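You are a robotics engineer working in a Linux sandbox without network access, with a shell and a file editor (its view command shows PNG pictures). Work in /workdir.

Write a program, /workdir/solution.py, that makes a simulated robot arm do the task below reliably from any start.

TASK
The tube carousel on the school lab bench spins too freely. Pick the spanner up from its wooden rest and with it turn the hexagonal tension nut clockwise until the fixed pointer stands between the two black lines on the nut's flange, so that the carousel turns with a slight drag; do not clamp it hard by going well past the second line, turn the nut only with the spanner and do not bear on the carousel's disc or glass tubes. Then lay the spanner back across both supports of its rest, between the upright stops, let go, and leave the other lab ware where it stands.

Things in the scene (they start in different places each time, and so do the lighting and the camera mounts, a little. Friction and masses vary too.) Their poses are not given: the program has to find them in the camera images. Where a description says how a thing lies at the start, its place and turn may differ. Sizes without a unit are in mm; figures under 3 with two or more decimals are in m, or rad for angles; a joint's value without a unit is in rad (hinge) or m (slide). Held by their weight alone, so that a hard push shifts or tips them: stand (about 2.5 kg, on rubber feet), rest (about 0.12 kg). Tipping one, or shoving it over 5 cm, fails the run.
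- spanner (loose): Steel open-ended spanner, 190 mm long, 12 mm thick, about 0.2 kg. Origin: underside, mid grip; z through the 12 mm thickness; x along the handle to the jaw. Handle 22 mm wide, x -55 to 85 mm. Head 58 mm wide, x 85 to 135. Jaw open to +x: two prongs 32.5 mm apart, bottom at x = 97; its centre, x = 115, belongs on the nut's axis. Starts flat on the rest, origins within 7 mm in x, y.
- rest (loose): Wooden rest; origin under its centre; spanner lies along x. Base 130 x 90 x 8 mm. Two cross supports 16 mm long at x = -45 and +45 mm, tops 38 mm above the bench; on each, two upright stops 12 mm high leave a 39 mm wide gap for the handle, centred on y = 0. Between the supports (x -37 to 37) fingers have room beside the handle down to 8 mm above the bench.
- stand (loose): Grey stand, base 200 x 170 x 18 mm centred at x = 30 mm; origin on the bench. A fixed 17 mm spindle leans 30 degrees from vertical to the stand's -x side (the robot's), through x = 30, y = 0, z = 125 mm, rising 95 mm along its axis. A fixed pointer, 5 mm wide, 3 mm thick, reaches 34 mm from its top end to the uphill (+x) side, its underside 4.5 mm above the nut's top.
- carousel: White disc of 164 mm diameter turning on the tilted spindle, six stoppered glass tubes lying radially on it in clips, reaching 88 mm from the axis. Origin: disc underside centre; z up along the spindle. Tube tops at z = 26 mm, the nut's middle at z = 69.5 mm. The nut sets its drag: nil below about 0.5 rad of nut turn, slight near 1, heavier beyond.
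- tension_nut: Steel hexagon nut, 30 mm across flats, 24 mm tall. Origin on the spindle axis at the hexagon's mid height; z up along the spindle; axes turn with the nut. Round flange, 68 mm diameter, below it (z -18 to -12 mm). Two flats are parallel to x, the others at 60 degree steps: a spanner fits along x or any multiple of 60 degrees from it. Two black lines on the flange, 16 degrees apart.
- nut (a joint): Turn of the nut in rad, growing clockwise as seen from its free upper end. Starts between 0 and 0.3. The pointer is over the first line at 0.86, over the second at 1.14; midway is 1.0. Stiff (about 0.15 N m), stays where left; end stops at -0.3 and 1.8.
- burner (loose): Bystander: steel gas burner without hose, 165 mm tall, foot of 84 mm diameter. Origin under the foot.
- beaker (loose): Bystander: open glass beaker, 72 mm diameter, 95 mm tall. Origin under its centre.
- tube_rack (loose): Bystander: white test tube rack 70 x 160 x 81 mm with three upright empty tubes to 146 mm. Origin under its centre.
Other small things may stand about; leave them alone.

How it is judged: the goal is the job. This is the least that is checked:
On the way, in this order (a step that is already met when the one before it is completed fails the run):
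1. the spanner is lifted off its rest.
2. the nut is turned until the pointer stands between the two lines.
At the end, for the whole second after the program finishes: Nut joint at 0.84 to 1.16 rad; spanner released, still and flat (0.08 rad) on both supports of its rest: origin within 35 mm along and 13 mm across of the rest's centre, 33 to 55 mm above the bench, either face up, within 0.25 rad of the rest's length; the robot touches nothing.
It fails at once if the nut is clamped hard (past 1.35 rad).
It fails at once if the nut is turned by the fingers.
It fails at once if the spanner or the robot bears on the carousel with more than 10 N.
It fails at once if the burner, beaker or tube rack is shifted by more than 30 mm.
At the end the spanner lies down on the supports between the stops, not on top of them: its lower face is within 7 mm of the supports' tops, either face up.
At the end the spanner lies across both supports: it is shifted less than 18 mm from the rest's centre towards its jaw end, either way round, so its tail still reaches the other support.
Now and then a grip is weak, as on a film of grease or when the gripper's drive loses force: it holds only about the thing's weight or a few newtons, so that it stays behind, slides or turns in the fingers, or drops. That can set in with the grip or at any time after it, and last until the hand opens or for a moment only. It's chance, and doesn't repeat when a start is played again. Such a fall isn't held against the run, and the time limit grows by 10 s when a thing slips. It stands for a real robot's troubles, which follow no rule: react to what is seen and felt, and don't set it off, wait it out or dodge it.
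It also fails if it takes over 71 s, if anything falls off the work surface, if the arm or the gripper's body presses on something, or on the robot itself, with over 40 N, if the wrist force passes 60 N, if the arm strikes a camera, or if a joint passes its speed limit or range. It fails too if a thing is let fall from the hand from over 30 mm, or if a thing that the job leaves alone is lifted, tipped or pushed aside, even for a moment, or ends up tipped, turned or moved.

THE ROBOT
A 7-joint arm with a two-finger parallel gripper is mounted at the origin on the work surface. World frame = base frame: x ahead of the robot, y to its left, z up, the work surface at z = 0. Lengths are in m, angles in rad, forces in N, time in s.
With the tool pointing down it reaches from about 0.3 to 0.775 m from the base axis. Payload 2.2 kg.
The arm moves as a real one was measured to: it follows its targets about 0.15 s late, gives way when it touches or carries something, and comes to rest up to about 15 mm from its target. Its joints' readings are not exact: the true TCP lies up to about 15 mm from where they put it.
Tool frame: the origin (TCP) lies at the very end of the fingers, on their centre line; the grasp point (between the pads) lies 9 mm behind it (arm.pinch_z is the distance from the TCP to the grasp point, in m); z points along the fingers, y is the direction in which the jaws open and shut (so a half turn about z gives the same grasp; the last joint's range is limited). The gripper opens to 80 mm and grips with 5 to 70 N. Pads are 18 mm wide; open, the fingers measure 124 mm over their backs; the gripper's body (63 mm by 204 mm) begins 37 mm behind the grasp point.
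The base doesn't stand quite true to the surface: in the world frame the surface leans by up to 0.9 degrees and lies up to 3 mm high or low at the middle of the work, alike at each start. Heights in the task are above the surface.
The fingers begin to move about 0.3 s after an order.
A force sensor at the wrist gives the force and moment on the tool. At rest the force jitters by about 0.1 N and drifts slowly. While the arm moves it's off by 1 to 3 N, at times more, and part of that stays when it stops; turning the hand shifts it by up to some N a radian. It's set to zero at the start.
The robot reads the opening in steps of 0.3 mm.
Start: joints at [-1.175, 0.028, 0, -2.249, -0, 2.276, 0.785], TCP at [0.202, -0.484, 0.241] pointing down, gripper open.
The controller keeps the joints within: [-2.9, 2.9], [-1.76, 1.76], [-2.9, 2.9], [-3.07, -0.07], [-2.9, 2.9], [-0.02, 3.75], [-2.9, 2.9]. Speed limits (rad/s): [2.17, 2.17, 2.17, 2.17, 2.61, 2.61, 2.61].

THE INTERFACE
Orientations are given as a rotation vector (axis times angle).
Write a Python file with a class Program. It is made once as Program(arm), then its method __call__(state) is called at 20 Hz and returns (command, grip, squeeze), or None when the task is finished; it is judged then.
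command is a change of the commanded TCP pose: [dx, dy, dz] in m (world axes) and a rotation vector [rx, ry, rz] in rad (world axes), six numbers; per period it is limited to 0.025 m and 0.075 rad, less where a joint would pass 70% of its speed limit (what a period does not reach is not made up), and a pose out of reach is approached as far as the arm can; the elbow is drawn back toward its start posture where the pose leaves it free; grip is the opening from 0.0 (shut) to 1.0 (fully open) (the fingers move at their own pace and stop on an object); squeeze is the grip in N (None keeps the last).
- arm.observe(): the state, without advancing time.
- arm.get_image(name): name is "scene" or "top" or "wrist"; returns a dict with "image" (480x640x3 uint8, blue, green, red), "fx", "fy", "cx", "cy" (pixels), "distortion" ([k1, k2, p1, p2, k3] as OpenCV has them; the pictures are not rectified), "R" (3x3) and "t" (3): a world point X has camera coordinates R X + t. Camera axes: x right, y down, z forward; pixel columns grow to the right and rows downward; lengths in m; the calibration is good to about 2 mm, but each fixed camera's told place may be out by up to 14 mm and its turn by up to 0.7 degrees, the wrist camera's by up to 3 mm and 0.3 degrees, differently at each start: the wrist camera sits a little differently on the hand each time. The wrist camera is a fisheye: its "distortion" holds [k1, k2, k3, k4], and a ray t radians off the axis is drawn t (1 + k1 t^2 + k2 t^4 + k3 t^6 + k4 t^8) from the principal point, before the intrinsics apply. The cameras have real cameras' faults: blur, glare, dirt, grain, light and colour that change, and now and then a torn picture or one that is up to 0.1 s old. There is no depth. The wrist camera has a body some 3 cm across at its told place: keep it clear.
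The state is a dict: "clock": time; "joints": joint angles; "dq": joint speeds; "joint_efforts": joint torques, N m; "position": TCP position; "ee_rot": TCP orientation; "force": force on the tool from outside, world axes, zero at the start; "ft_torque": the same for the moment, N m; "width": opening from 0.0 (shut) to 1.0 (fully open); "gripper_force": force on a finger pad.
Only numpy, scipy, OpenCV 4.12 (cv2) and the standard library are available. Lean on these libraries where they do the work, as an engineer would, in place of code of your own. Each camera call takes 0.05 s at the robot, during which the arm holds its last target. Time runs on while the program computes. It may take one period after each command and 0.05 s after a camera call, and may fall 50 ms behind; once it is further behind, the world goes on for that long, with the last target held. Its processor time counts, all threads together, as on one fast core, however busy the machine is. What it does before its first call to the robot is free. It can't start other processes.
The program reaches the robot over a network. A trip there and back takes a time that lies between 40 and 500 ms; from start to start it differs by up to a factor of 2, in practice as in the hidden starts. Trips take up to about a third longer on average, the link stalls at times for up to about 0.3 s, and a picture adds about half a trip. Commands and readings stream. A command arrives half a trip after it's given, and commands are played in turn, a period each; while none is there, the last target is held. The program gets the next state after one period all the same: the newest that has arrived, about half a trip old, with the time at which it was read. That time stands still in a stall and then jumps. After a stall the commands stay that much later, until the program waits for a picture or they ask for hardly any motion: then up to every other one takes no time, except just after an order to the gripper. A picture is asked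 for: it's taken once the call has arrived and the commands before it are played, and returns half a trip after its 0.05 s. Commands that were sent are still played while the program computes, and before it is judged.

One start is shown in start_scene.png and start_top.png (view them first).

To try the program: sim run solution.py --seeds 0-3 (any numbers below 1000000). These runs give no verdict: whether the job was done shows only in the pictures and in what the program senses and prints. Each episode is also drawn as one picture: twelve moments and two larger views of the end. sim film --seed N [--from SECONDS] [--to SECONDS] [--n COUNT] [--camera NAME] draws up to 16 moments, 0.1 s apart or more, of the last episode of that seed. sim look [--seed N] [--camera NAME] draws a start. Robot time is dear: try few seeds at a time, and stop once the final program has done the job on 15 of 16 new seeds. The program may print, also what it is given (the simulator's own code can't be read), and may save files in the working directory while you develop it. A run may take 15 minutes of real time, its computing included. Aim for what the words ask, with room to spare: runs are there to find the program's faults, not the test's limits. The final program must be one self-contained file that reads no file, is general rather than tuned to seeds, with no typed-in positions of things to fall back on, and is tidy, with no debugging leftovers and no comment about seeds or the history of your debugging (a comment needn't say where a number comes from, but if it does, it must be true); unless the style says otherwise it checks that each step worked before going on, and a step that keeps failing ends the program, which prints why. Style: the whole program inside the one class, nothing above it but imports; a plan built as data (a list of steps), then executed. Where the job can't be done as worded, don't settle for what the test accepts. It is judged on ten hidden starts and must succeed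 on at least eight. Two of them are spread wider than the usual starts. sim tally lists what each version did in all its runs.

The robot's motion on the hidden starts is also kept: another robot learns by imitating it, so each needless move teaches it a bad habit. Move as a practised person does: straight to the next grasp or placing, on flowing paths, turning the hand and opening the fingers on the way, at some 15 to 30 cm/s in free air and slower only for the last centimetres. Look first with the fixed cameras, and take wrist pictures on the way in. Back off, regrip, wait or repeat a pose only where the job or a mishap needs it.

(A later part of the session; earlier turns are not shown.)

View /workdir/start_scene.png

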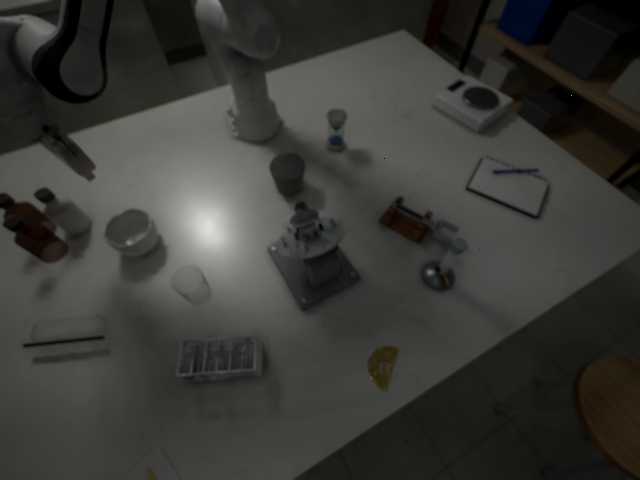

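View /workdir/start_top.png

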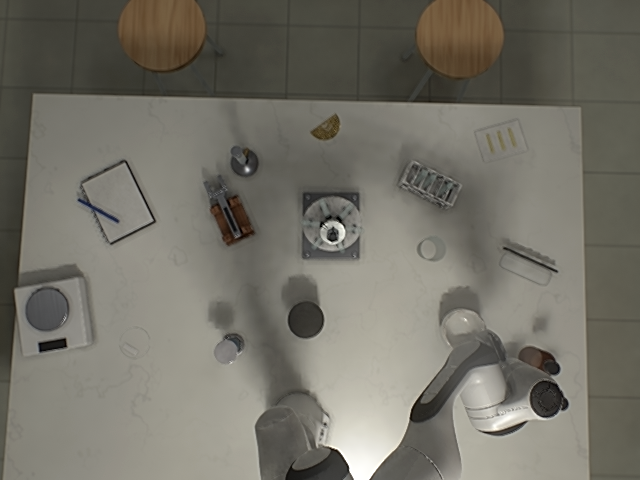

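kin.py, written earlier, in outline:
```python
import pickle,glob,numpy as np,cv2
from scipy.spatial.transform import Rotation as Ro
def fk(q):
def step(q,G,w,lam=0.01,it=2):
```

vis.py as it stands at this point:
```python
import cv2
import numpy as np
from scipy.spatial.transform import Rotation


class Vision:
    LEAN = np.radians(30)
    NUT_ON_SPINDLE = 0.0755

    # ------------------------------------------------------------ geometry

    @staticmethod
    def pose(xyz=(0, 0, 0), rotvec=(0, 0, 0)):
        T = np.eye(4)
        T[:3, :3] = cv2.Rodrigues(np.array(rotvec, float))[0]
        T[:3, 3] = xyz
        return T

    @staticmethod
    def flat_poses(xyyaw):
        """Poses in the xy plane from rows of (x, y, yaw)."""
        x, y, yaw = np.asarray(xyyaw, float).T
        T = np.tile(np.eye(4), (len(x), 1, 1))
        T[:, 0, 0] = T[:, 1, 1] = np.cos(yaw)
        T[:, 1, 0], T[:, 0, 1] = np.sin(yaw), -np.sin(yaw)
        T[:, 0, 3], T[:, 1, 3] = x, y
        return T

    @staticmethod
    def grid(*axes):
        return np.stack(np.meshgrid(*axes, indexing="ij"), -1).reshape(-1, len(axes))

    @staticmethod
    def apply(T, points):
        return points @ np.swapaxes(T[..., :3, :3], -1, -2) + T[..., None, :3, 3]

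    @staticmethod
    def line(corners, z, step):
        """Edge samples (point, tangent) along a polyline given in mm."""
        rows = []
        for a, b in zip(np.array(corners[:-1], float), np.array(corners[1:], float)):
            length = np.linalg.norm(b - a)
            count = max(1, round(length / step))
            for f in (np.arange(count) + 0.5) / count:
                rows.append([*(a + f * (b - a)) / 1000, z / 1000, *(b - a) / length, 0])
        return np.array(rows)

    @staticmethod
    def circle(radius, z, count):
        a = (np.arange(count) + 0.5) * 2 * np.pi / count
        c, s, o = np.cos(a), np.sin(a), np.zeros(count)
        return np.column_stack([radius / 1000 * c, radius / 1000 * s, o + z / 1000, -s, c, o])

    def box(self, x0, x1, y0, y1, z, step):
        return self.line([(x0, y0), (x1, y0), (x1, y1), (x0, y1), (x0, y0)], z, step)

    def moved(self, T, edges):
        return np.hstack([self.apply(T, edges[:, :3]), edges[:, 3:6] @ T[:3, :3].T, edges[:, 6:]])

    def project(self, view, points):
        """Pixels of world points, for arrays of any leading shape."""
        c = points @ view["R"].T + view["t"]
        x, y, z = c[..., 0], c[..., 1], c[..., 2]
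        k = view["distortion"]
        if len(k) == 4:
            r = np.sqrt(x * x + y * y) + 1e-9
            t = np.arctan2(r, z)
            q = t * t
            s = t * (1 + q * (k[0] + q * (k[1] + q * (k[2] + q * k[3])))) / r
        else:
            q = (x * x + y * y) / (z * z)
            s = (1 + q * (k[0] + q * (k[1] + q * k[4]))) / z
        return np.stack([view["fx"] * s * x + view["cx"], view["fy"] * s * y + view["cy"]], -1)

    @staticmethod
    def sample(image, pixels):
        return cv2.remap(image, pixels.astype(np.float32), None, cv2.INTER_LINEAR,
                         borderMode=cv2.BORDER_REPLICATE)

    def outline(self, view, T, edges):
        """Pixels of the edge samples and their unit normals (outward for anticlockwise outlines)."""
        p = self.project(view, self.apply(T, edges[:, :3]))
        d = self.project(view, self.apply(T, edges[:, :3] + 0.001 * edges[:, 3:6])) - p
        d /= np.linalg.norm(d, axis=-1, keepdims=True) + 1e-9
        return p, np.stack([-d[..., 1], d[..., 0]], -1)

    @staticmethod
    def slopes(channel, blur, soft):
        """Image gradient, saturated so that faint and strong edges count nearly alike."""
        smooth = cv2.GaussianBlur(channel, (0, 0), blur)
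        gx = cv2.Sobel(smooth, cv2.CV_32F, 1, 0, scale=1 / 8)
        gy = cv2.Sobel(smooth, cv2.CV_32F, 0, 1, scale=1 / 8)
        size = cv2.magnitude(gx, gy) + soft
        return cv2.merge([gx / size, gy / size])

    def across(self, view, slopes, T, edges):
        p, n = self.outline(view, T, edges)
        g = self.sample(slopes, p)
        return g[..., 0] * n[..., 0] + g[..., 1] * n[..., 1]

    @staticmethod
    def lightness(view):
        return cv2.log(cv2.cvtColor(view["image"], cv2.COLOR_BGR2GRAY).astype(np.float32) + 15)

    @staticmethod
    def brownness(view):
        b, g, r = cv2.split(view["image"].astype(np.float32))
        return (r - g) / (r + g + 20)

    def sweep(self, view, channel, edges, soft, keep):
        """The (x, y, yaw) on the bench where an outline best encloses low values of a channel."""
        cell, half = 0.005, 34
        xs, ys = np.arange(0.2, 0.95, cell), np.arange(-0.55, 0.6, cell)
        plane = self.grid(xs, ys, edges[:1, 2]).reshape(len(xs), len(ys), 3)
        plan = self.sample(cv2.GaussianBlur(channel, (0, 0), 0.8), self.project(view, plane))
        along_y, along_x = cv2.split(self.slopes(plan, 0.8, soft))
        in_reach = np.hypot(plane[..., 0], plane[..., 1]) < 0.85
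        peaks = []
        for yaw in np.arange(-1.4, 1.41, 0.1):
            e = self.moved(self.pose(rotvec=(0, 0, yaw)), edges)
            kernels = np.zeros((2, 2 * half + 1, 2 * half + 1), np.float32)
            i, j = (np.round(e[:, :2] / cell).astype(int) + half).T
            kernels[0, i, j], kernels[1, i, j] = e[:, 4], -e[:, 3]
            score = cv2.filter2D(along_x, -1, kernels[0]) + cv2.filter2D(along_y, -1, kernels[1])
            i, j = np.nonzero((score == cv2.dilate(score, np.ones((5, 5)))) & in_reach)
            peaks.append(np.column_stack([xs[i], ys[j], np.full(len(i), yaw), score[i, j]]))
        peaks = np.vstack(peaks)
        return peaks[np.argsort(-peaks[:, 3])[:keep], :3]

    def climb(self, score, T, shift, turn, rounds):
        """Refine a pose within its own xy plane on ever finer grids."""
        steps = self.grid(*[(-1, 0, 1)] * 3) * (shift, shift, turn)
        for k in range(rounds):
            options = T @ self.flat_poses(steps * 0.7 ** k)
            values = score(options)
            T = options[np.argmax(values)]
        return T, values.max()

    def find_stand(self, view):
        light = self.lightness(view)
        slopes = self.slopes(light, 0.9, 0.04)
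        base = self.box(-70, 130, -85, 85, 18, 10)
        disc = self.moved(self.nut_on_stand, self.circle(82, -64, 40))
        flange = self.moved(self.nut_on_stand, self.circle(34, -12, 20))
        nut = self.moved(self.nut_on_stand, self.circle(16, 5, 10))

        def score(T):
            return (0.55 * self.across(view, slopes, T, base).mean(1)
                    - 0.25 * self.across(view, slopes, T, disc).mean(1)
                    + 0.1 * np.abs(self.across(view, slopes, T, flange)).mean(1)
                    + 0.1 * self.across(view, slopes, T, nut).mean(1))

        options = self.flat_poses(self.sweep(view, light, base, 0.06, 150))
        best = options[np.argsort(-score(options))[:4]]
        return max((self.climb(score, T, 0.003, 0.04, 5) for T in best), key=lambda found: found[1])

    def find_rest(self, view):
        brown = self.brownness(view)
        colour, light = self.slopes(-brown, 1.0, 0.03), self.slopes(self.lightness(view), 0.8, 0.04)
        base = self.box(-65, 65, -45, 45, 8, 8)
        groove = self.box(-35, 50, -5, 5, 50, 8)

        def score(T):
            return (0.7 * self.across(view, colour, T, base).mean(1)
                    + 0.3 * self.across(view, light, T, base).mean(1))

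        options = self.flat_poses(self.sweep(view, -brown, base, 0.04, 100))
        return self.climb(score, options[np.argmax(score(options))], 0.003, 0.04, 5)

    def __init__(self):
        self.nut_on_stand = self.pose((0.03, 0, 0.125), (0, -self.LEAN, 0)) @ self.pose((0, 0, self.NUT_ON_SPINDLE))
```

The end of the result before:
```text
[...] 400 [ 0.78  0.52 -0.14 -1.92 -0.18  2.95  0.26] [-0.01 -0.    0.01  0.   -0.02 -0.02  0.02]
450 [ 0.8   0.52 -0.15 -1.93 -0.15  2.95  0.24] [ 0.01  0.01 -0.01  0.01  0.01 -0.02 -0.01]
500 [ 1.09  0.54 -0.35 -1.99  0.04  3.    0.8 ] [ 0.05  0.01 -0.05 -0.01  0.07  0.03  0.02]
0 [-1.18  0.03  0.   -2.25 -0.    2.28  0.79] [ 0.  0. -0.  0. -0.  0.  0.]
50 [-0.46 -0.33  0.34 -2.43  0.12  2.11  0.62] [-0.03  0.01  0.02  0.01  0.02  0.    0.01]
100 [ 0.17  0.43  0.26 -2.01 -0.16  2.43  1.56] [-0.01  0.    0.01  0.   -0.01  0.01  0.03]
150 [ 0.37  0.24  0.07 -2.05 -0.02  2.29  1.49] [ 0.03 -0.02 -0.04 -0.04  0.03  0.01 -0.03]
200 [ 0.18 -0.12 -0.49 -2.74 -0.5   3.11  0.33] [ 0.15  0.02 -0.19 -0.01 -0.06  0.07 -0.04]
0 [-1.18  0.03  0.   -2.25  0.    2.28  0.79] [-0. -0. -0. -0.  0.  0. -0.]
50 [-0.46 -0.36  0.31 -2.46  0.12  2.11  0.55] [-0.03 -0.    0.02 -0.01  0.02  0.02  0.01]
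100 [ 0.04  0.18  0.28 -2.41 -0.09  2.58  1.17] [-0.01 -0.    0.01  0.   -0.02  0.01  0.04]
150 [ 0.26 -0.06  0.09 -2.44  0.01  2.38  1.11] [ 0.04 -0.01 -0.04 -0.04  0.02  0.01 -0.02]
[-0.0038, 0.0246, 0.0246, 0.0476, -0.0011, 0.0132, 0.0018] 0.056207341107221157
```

```bash
cd /workdir; cat > k2.py <<'E'
from kin import *
from vis import Vision
V=Vision();P=V.pose;F=P(rotvec=(np.pi,0,0))
lo=np.array([-2.9,-1.76,-2.9,-3.07,-2.9,-.02,-2.9]);hi=np.array([2.9,1.76,2.9,-.07,2.9,3.75,2.9])
w=np.array([0,0,.025,0,0,0,0])
def seg(q,B,dur,dt=.1):
    A=fk(q)[0];rv=cv2.Rodrigues(B[:3,:3]@A[:3,:3].T)[0].ravel();n=int(dur/dt);Q=[]
    for i in range(1,n+1):
        G=P(A[:3,3]+(B[:3,3]-A[:3,3])*i/n,rv*i/n);G[:3,:3]=G[:3,:3]@A[:3,:3];q=step(q,G,w*dt/.05);Q.append(q)
    return Q
q=seg(Q0,P((.42,-.1,.3))@F,1.7)[-1];q=seg(q,P((.5,.25,.04))@F,4)[-1];qr=seg(q,P((.48,.25,.2))@F,2)[-1]
for x in (.44,.5,.56,.62,.7):
  for y,yaw in ((0.03,-.7),(-.07,-.5),(-.07,-.12),(-.07,.25),(-.18,.5)):
    N=P((x,y,0),(0,0,yaw))@V.nut_on_stand;s=''
    for k in(-1,0,1,2,3):
        at=lambda a,d,z=0:N@P(rotvec=(0,0,k*np.pi/3-a))@P((-.095-d,0,z-.006))@F
        Q=seg(qr,at(.15,.03,.06),2.5);n=len(Q);Q+=seg(Q[-1],at(.15,.04),1.5);Q+=seg(Q[-1],at(.15,0),1.5)
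        for a in np.linspace(.15,1.17,6)[1:]:Q+=seg(Q[-1],at(a,0),.5)
        Q+=seg(Q[-1],at(1,.04),1);Q=np.array(Q);d=np.abs(np.diff(Q,axis=0)).max(1)
        sv=min(np.linalg.svd(fk(q)[1])[1][-1] for q in Q[n:])
        s+='| %2d v%.1f/%.1f tr%.1f sv%.3f m%5.2f '%(k,d[:n].max()*10,d[n:].max()*10,d[n:].sum(),sv,min((Q-lo).min(),(hi-Q).min()))
    print('%.2f %5.2f %5.2f'%(x,y,yaw),s)
E
OMP_NUM_THREADS=1 python3 k2.py
```

```text
0.44  0.03 -0.70 | -1 v1.2/0.3 tr1.2 sv0.155 m-1.72 |  0 v0.7/0.4 tr1.4 sv0.100 m-0.97 |  1 v0.5/0.7 tr2.0 sv0.038 m-0.11 |  2 v0.7/0.6 tr2.0 sv0.044 m-0.00 |  3 v1.1/0.5 tr1.7 sv0.081 m 0.21 
0.44 -0.07 -0.50 | -1 v1.0/0.3 tr1.2 sv0.079 m-1.38 |  0 v0.6/0.9 tr2.0 sv0.031 m-0.19 |  1 v0.7/0.9 tr2.3 sv0.029 m-0.14 |  2 v1.1/1.8 tr3.1 sv0.009 m 0.20 |  3 v1.6/0.5 tr1.8 sv0.037 m 0.27 
0.44 -0.07 -0.12 | -1 v0.5/0.8 tr2.0 sv0.032 m-0.38 |  0 v0.6/0.7 tr1.8 sv0.026 m-0.25 |  1 v1.1/1.0 tr2.2 sv0.025 m-0.14 |  2 v1.5/0.7 tr1.7 sv0.029 m 0.12 |  3 v2.2/0.4 tr1.5 sv0.037 m 0.38 
0.44 -0.07  0.25 | -1 v0.5/0.6 tr1.6 sv0.039 m-0.12 |  0 v0.8/0.7 tr2.1 sv0.032 m-0.19 |  1 v1.2/0.4 tr1.7 sv0.043 m-0.00 |  2 v1.9/0.8 tr1.9 sv0.037 m 0.26 |  3 v1.3/0.3 tr1.1 sv0.099 m-0.75 
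0.44 -0.18  0.50 | -1 v0.6/0.5 tr1.9 sv0.049 m 0.00 |  0 v1.0/0.7 tr2.6 sv0.036 m 0.09 |  1 v1.7/0.4 tr1.8 sv0.094 m 0.29 |  2 v2.3/0.3 tr1.3 sv0.145 m-0.01 |  3 v0.9/0.4 tr1.2 sv0.174 m-0.47 
0.50  0.03 -0.70 | -1 v1.1/0.3 tr1.2 sv0.175 m-1.64 |  0 v0.7/0.4 tr1.3 sv0.127 m-0.88 |  1 v0.5/0.5 tr1.9 sv0.069 m-0.06 |  2 v0.6/0.6 tr1.9 sv0.070 m 0.20 |  3 v1.1/0.5 tr1.8 sv0.102 m 0.40 
0.50 -0.07 -0.50 | -1 v1.1/0.2 tr1.0 sv0.098 m-1.31 |  0 v1.0/0.5 tr1.5 sv0.050 m-0.72 |  1 v0.9/1.8 tr2.9 sv0.012 m-0.11 |  2 v1.2/0.8 tr2.8 sv0.032 m 0.36 |  3 v1.8/0.6 tr2.0 sv0.052 m 0.45 
0.50 -0.07 -0.12 | -1 v0.7/1.1 tr2.3 sv0.019 m-0.13 |  0 v0.6/1.9 tr3.1 sv0.008 m-0.05 |  1 v1.3/1.1 tr2.2 sv0.025 m 0.04 |  2 v2.1/0.7 tr2.0 sv0.042 m 0.42 |  3 v2.6/0.3 tr1.1 sv0.056 m 0.49 
0.50 -0.07  0.25 | -1 v0.4/0.9 tr2.0 sv0.018 m 0.07 |  0 v0.8/0.6 tr2.0 sv0.029 m-0.02 |  1 v1.6/0.6 tr1.6 sv0.045 m 0.20 |  2 v2.3/0.3 tr1.1 sv0.094 m 0.37 |  3 v1.4/0.3 tr1.1 sv0.115 m-0.85 
0.50 -0.18  0.50 | -1 v0.5/0.6 tr2.1 sv0.067 m 0.18 |  0 v1.1/0.5 tr2.2 sv0.076 m 0.22 |  1 v1.9/0.4 tr1.5 sv0.139 m 0.40 |  2 v2.4/0.3 tr1.2 sv0.192 m 0.10 |  3 v0.9/0.4 tr1.2 sv0.189 m-0.56 
0.56  0.03 -0.70 | -1 v1.1/0.3 tr1.2 sv0.180 m-1.53 |  0 v0.7/0.3 tr1.2 sv0.147 m-0.77 |  1 v0.6/0.5 tr1.7 sv0.094 m 0.03 |  2 v0.5/0.6 tr1.8 sv0.091 m 0.37 |  3 v1.2/0.5 tr1.8 sv0.125 m 0.58 
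0.56 -0.07 -0.50 | -1 v1.1/0.3 tr1.0 sv0.115 m-1.19 |  0 v0.9/0.3 tr1.4 sv0.077 m-0.59 |  1 v1.1/0.6 tr2.5 sv0.041 m 0.05 |  2 v1.4/0.8 tr2.5 sv0.037 m 0.51 |  3 v1.8/0.5 tr1.8 sv0.074 m 0.61 
0.56 -0.07 -0.12 | -1 v1.3/0.4 tr1.5 sv0.046 m-0.62 |  0 v1.7/1.7 tr3.4 sv0.011 m 0.14 |  1 v2.0/1.1 tr2.5 sv0.026 m-0.18 |  2 v2.3/0.5 tr1.4 sv0.038 m 0.57 |  3 v2.4/0.2 tr0.9 sv0.084 m 0.62 
0.56 -0.07  0.25 | -1 v0.7/0.8 tr2.8 sv0.027 m 0.28 |  0 v1.2/0.8 tr2.4 sv0.036 m 0.21 |  1 v2.0/0.4 tr1.6 sv0.073 m 0.40 |  2 v2.2/0.3 tr1.1 sv0.105 m 0.53 |  3 v1.4/0.3 tr1.1 sv0.142 m-0.97 
0.56 -0.18  0.50 | -1 v0.5/0.6 tr1.9 sv0.098 m 0.35 |  0 v1.3/0.5 tr1.9 sv0.108 m 0.35 |  1 v1.8/0.4 tr1.4 sv0.155 m 0.50 |  2 v2.2/0.3 tr1.2 sv0.172 m 0.23 |  3 v1.0/0.4 tr1.3 sv0.172 m-0.65 
0.62  0.03 -0.70 | -1 v1.0/0.3 tr1.2 sv0.158 m-1.40 |  0 v0.7/0.3 tr1.1 sv0.162 m-0.65 |  1 v0.6/0.5 tr1.6 sv0.112 m 0.15 |  2 v0.5/0.6 tr1.7 sv0.109 m 0.54 |  3 v1.2/0.5 tr1.7 sv0.146 m 0.76 
0.62 -0.07 -0.50 | -1 v1.0/0.3 tr1.0 sv0.136 m-1.05 |  0 v0.8/0.3 tr1.3 sv0.088 m-0.43 |  1 v0.9/0.6 tr2.2 sv0.051 m 0.23 |  2 v1.4/0.7 tr2.1 sv0.039 m 0.54 |  3 v1.6/0.4 tr1.5 sv0.109 m 0.74 
0.62 -0.07 -0.12 | -1 v1.2/0.3 tr1.0 sv0.070 m-0.46 |  0 v2.8/0.9 tr2.4 sv0.015 m-0.17 |  1 v2.9/1.4 tr2.3 sv0.014 m 0.42 |  2 v1.9/0.3 tr1.2 sv0.051 m 0.57 |  3 v2.1/0.2 tr1.0 sv0.130 m 0.74 
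0.62 -0.07  0.25 | -1 v0.9/0.7 tr2.1 sv0.047 m 0.47 |  0 v1.6/0.7 tr2.5 sv0.049 m 0.38 |  1 v1.8/0.4 tr1.5 sv0.078 m 0.52 |  2 v1.9/0.3 tr1.1 sv0.118 m 0.74 |  3 v1.3/0.3 tr1.2 sv0.166 m-1.08 
0.62 -0.18  0.50 | -1 v0.5/0.5 tr1.8 sv0.121 m 0.49 |  0 v1.2/0.5 tr1.8 sv0.123 m 0.46 |  1 v1.7/0.4 tr1.3 sv0.169 m 0.59 |  2 v2.0/0.3 tr1.2 sv0.144 m 0.38 |  3 v1.0/0.4 tr1.3 sv0.144 m-0.75 
0.70  0.03 -0.70 | -1 v0.9/0.3 tr1.3 sv0.106 m-1.23 |  0 v0.6/0.3 tr1.1 sv0.156 m-0.46 |  1 v0.5/0.5 tr1.5 sv0.135 m 0.34 |  2 v0.6/0.5 tr1.6 sv0.132 m 0.77 |  3 v1.2/0.5 tr1.6 sv0.147 m 0.88 
0.70 -0.07 -0.50 | -1 v0.8/0.3 tr1.1 sv0.136 m-0.86 |  0 v0.7/0.4 tr1.2 sv0.101 m-0.19 |  1 v0.4/0.6 tr1.8 sv0.072 m 0.58 |  2 v1.1/0.5 tr1.5 sv0.096 m 0.61 |  3 v1.5/0.4 tr1.5 sv0.141 m 0.84 
0.70 -0.07 -0.12 | -1 v0.7/0.3 tr1.1 sv0.125 m-0.23 |  0 v0.3/0.3 tr1.2 sv0.058 m 0.43 |  1 v1.4/0.4 tr1.5 sv0.071 m 0.43 |  2 v1.4/0.3 tr1.2 sv0.116 m 0.64 |  3 v1.8/0.3 tr1.2 sv0.135 m 0.83 
0.70 -0.07  0.25 | -1 v0.5/0.5 tr1.5 sv0.091 m 0.62 |  0 v1.2/0.6 tr2.1 sv0.074 m 0.56 |  1 v1.4/0.4 tr1.5 sv0.087 m 0.67 |  2 v1.6/0.3 tr1.1 sv0.143 m 0.84 |  3 v1.3/0.3 tr1.3 sv0.131 m-1.22 
0.70 -0.18  0.50 | -1 v0.5/0.5 tr1.6 sv0.145 m 0.65 |  0 v1.1/0.5 tr1.7 sv0.146 m 0.59 |  1 v1.5/0.4 tr1.3 sv0.149 m 0.70 |  2 v1.8/0.3 tr1.3 sv0.084 m 0.59 |  3 v1.1/0.4 tr1.5 sv0.080 m-0.90
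```

```bash
cd /workdir; python3 - <<'E'
s=open('vis.py').read()
i=s.index("    def __init__(self):")
s=s[:i]+'''    @staticmethod
    def tag(edges, depth=0.0, layer=0, dark=0, turns=0):
        """Add to edge samples: the depth of the side face below them, their rank in hiding one
        another, whether their inside is known to be darker, and whether they turn with the nut."""
        return np.hstack([edges, np.tile([depth / 1000, layer, dark, turns], (len(edges), 1))])

    def seen_edges(self, view, T, edges, covers=(), turn=0.0):
        """The edge samples that show in a picture; a side face in view shows its lower edge."""
        edges = edges.copy()
        turning = edges[:, 9] > 0
        edges[turning] = self.moved(self.pose(rotvec=(0, 0, -turn)), edges[turning])
        eye = T[:3, :3].T @ (-view["R"].T @ view["t"] - T[:3, 3]) - edges[:, :3]
        edges[:, 2] -= edges[:, 6] * (eye[:, 0] * edges[:, 4] > eye[:, 1] * edges[:, 3])
        layers = np.zeros((480, 640), np.uint8)
        for layer, corners in covers:
            hull = cv2.convexHull(np.round(self.project(view, corners)).astype(np.int32))
            cv2.fillConvexPoly(layers, hull, layer)
            cv2.polylines(layers, [hull], True, layer, 5)
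        layers[:3] = layers[375:] = layers[:, :40] = layers[:, 600:] = 255
        u, v = np.round(self.project(view, self.apply(T, edges[:, :3]))).astype(int).T
        return edges[layers[v.clip(0, 479), u.clip(0, 639)] <= edges[:, 7]]

    def match(self, view, slopes, T, edges):
        value = self.across(view, slopes, T, edges)
        return np.where(edges[:, 8] > 0, value, np.abs(value)).mean(-1)

    def fit(self, view, channel, T, edges, prior, spread, reaches=(5, 3, 2)):
        """Pull a model onto the nearest edges in a picture by robust least squares.

        The unknowns are a shift and a rotation in the model's axes and a further clockwise turn of
        its turning edges; `spread` says how far each may stray from the prior. Returns the pose,
        the further turn and the share of samples that found an edge."""
        edges, turn = edges.copy(), 0.0
        turning = edges[:, 9:10] > 0
        stiffness = np.diag(1 / np.square(spread))
        if len(edges) < 15:
            return T, turn, 0.0
        for reach in reaches:
            p, n = self.outline(view, T, edges)
            offsets = np.arange(-2 * reach - 1, 2 * reach + 1.1, 0.5)
            rays = p[:, None] + offsets[:, None] * n[:, None]
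            along = (n[:, ::-1] * (1, -1))[:, None]
            profile = sum(self.sample(channel, rays + k * along) for k in (-3, -1.5, 0, 1.5, 3)) / 5
            rise = np.gradient(profile, 0.5, axis=1)
            rise = np.where(edges[:, 8:9] > 0, rise.clip(0), np.abs(rise))
            peak = np.zeros_like(rise)
            peak[:, 1:-1] = rise[:, 1:-1] * (rise[:, 1:-1] > np.maximum(rise[:, 2:], rise[:, :-2]))
            strength = peak / (peak + 0.02)
            pick = np.argmax(strength * np.exp(-0.5 * (offsets / (1.3 * reach)) ** 2), axis=1)
            gap, strength = offsets[pick], strength[np.arange(len(pick)), pick]

            world = self.apply(T, edges[:, :3])
            shift = np.column_stack([((self.project(view, world + 1e-4 * axis) - p) * n).sum(1) / 1e-4
                                     for axis in T[:3, :3].T])
            spin = np.cross(edges[:, :3], shift)
            J = np.hstack([shift, spin, -spin[:, 2:] * turning])
            back = np.linalg.inv(T) @ prior
            pull = np.r_[back[:3, 3], cv2.Rodrigues(back[:3, :3])[0].ravel(), -turn]
            step = np.zeros(7)
            for scale in reach * np.array([1, 0.6, 0.4, 0.4]):
                weight = 0.3 * strength / (1 + ((gap - J @ step) / scale) ** 2) ** 2
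                step = np.linalg.solve((J.T * weight) @ J + stiffness, J.T @ (weight * gap) + stiffness @ pull)
            T = T @ self.pose(step[:3], step[3:6])
            edges = np.where(turning, self.moved(self.pose(rotvec=(0, 0, -step[6])), edges), edges)
            turn += step[6]
        return T, turn, np.mean((np.abs(gap - J @ step) < 1.2) & (strength > 0.3))

    def __init__(self):
        self.nut_on_stand = self.pose((0.03, 0, 0.125), (0, -self.LEAN, 0)) @ self.pose((0, 0, self.NUT_ON_SPINDLE))
        tag, line, circle, box = self.tag, self.line, self.circle, self.box
        self.spanner_edges = np.vstack([
            tag(line([(86, -29), (135, -29), (135, -16.25), (97, -16.25), (97, 16.25), (135, 16.25),
                      (135, 29), (86, 29)], 11.5, 4), 11),
            tag(line([(62, 11), (-55, 11), (-55, -11), (62, -11)], 11.5, 6), 11)])
        hexagon = [(17.32 * np.cos(a), 17.32 * np.sin(a)) for a in np.arange(7) * np.pi / 3]
        base = self.moved(np.linalg.inv(self.nut_on_stand), box(-70, 130, -85, 85, 17, 10))
        self.nut_edges = np.vstack([
            tag(base, dark=1),
            tag(circle(82, -64, 70), 5, 1),
            tag(circle(34, -12, 50), 6, 2),
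            tag(line(hexagon, 11, 3), 23, 3, turns=1),
            tag(line([(18, -2.5), (34, -2.5), (34, 2.5), (18, 2.5)], 19.5, 2.5), 3, 4, dark=1)])
'''
open('vis.py','w').write(s)
E
cat > t_w.py <<'E'
from vis import *
import pickle,glob,time
np.set_printoptions(precision=1,suppress=True,linewidth=200)
V=Vision()
def ortho(v,T,x0,x1,y0,y1,z,k):
    xs=np.arange(x0,x1,1/k);ys=np.arange(y1,y0,-1/k)
    P=V.grid(ys,xs,[z])[:,[1,0,2]]/1000
    im=V.sample(v['image'],V.project(v,V.apply(T,P)).reshape(len(ys),len(xs),2))
    im=np.clip(im*(230/np.percentile(im,97)),0,255).astype(np.uint8)
    for x in range(x0,x1,10):
        for y in range(y0,y1,10): cv2.circle(im,(int((x-x0)*k),int((y1-y)*k)),1,(0,255,0) if x and y else (0,0,255),-1)
    return im
def coarse(v,T,e,r=.024):
    L=V.lightness(v);sl=V.slopes(L,2,.01)
    G=V.grid(np.arange(-r,r+1e-4,.003),np.arange(-r,r+1e-4,.003),(-.01,-.005,0,.005,.01));O=np.tile(np.eye(4),(len(G),1,1));O[:,:3,3]=G;O=T@O
    return O[np.argmax(V.match(v,sl,O,e))],cv2.GaussianBlur(L,(0,0),.8)
def rel(A,B): D=np.linalg.inv(A)@B;return D[:3,3]*1000,np.degrees(cv2.Rodrigues(D[:3,:3])[0].ravel())
if __name__=='__main__':
  A=[];B=[]
  for f in sorted(glob.glob('d/m_*')):
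    D=pickle.load(open(f,'rb'));p={t:v for t,v,s in D['pics']};print(f)
    T0=D['R']@V.pose((0,0,.038))
    for k in('r0','r1','r2'):
        v=p[k];e=V.seen_edges(v,T0,V.spanner_edges);T,L=coarse(v,T0,e);e=V.seen_edges(v,T,V.spanner_edges)
        T,_,q=V.fit(v,L,T,e,T0,[.02,.02,.02,.015,.015,.1,1]);print(k,*rel(T0,T),q)
    A.append(ortho(v,T,-80,150,-60,60,12,4))
    if '596' in f: continue
    T0=D['S']@V.nut_on_stand
    for k in('n0','n1','n3','n2'):
        v=p[k];cov=lambda T:[(1,V.apply(T,V.circle(84,-62,20)[:,:3]))]
        e=V.seen_edges(v,T0,V.nut_edges,cov(T0),.15);T,L=coarse(v,T0,e);e=V.seen_edges(v,T,V.nut_edges,cov(T),.15)
        T,a,q=V.fit(v,L,T,e,T0,[.02,.02,.02,.02,.02,.1,.2]);print(k,*rel(T0,T),a+.15,q)
    B.append(np.hstack([ortho(v,T,-40,40,-40,40,19.5,7),ortho(v,T@V.pose(rotvec=(0,0,-a-.15)),-40,40,-40,40,-12,7),ortho(v,T,-100,100,-100,100,-64,2.8)[:560]]))
  cv2.imwrite('m.png',np.vstack([np.hstack(A[:2]),np.hstack(A[2:])]));cv2.imwrite('m2.png',np.vstack(B))
E
OMP_NUM_THREADS=1 python3 t_w.py
```

View /workdir/m.png

View /workdir/m2.png

```text
d/m_497_261.pkl
r0 [5.4 3.6 6. ] [ 0.1 -0.1 -1.1] 0.7352941176470589
r1 [4.5 4.4 6.2] [ 0.1 -0.2 -0.8] 0.7254901960784313
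r2 [4.1 4.  6.2] [ 0.1 -0.4 -0.1] 0.6372549019607843
n0 [-0.1  5.2  6.5] [-0.  -0.7 -1.2] 0.24713629587269387 0.8494623655913979
n1 [-0.2  6.7  6. ] [ 0.3 -0.3 -1.3] 0.24204925390307325 0.8074074074074075
n3 [0.1 8.9 6.7] [ 0.9 -0.8 -1.7] 0.25538218432820775 0.76
n2 [-0.1  7.3  7.3] [ 0.4 -0.7 -1.5] 0.27650841556683625 0.7626262626262627
d/m_596_198.pkl
r0 [-10.4  -6.7   7.8] [ 0.  -0.2 -2.1] 0.7843137254901961
r1 [-10.6  -2.6  -9.1] [-0.  -0.  -1.2] 0.7156862745098039
r2 [-10.1  -1.6  -2.8] [ 0.  -0.1 -1.2] 0.6078431372549019
d/m_618_245.pkl
r0 [-11.1 -13.2 -10.8] [ 0.   0.  -1.6] 0.7156862745098039
r1 [-14.  -11.6 -10.6] [-0.  -0.1 -1.3] 0.5490196078431373
r2 [-10.5 -10.2  -1.5] [ 0.   0.  -1.2] 0.5686274509803921
n0 [ -9.3 -11.5  14.7] [ 0.3 -1.  -0.8] 0.13099251708081863 0.7598039215686274
n1 [-12.5 -10.6  12.1] [ 0.7 -0.6 -0.9] 0.10606905440689737 0.7566137566137566
n3 [-13.3 -10.8  15.2] [-0.1 -1.  -1.3] 0.12019160925426153 0.785
n2 [-15.1 -11.8  10. ] [ 0.1 -0.3 -1.5] 0.11057614879959668 0.7626262626262627
d/m_659_161.pkl
r0 [ 18.4 -12.5 -21. ] [-0.   0.1 -1.8] 0.5490196078431373
r1 [ 14.3 -12.7 -13.2] [-0.   0.  -1.8] 0.6666666666666666
r2 [ 14.4 -25.6 -16.3] [0.  0.  0.5] 0.6666666666666666
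n0 [  7.3 -23.3  -8.5] [ 0.1 -0.9  1.3] 0.09952460228703207 0.4852941176470588
n1 [ 12.5 -23.7 -10.2] [-0.1 -0.5  1.2] 0.14114668532558167 0.40298507462686567
n3 [ -0.7 -25.5  12.3] [-1.2 -0.4 -1.5] 0.25856520985357123 0.7222222222222222
n2 [ -8.2 -24.2  -1.5] [-0.4  0.8  0.4] 0.2557937917008326 0.3979591836734694
```

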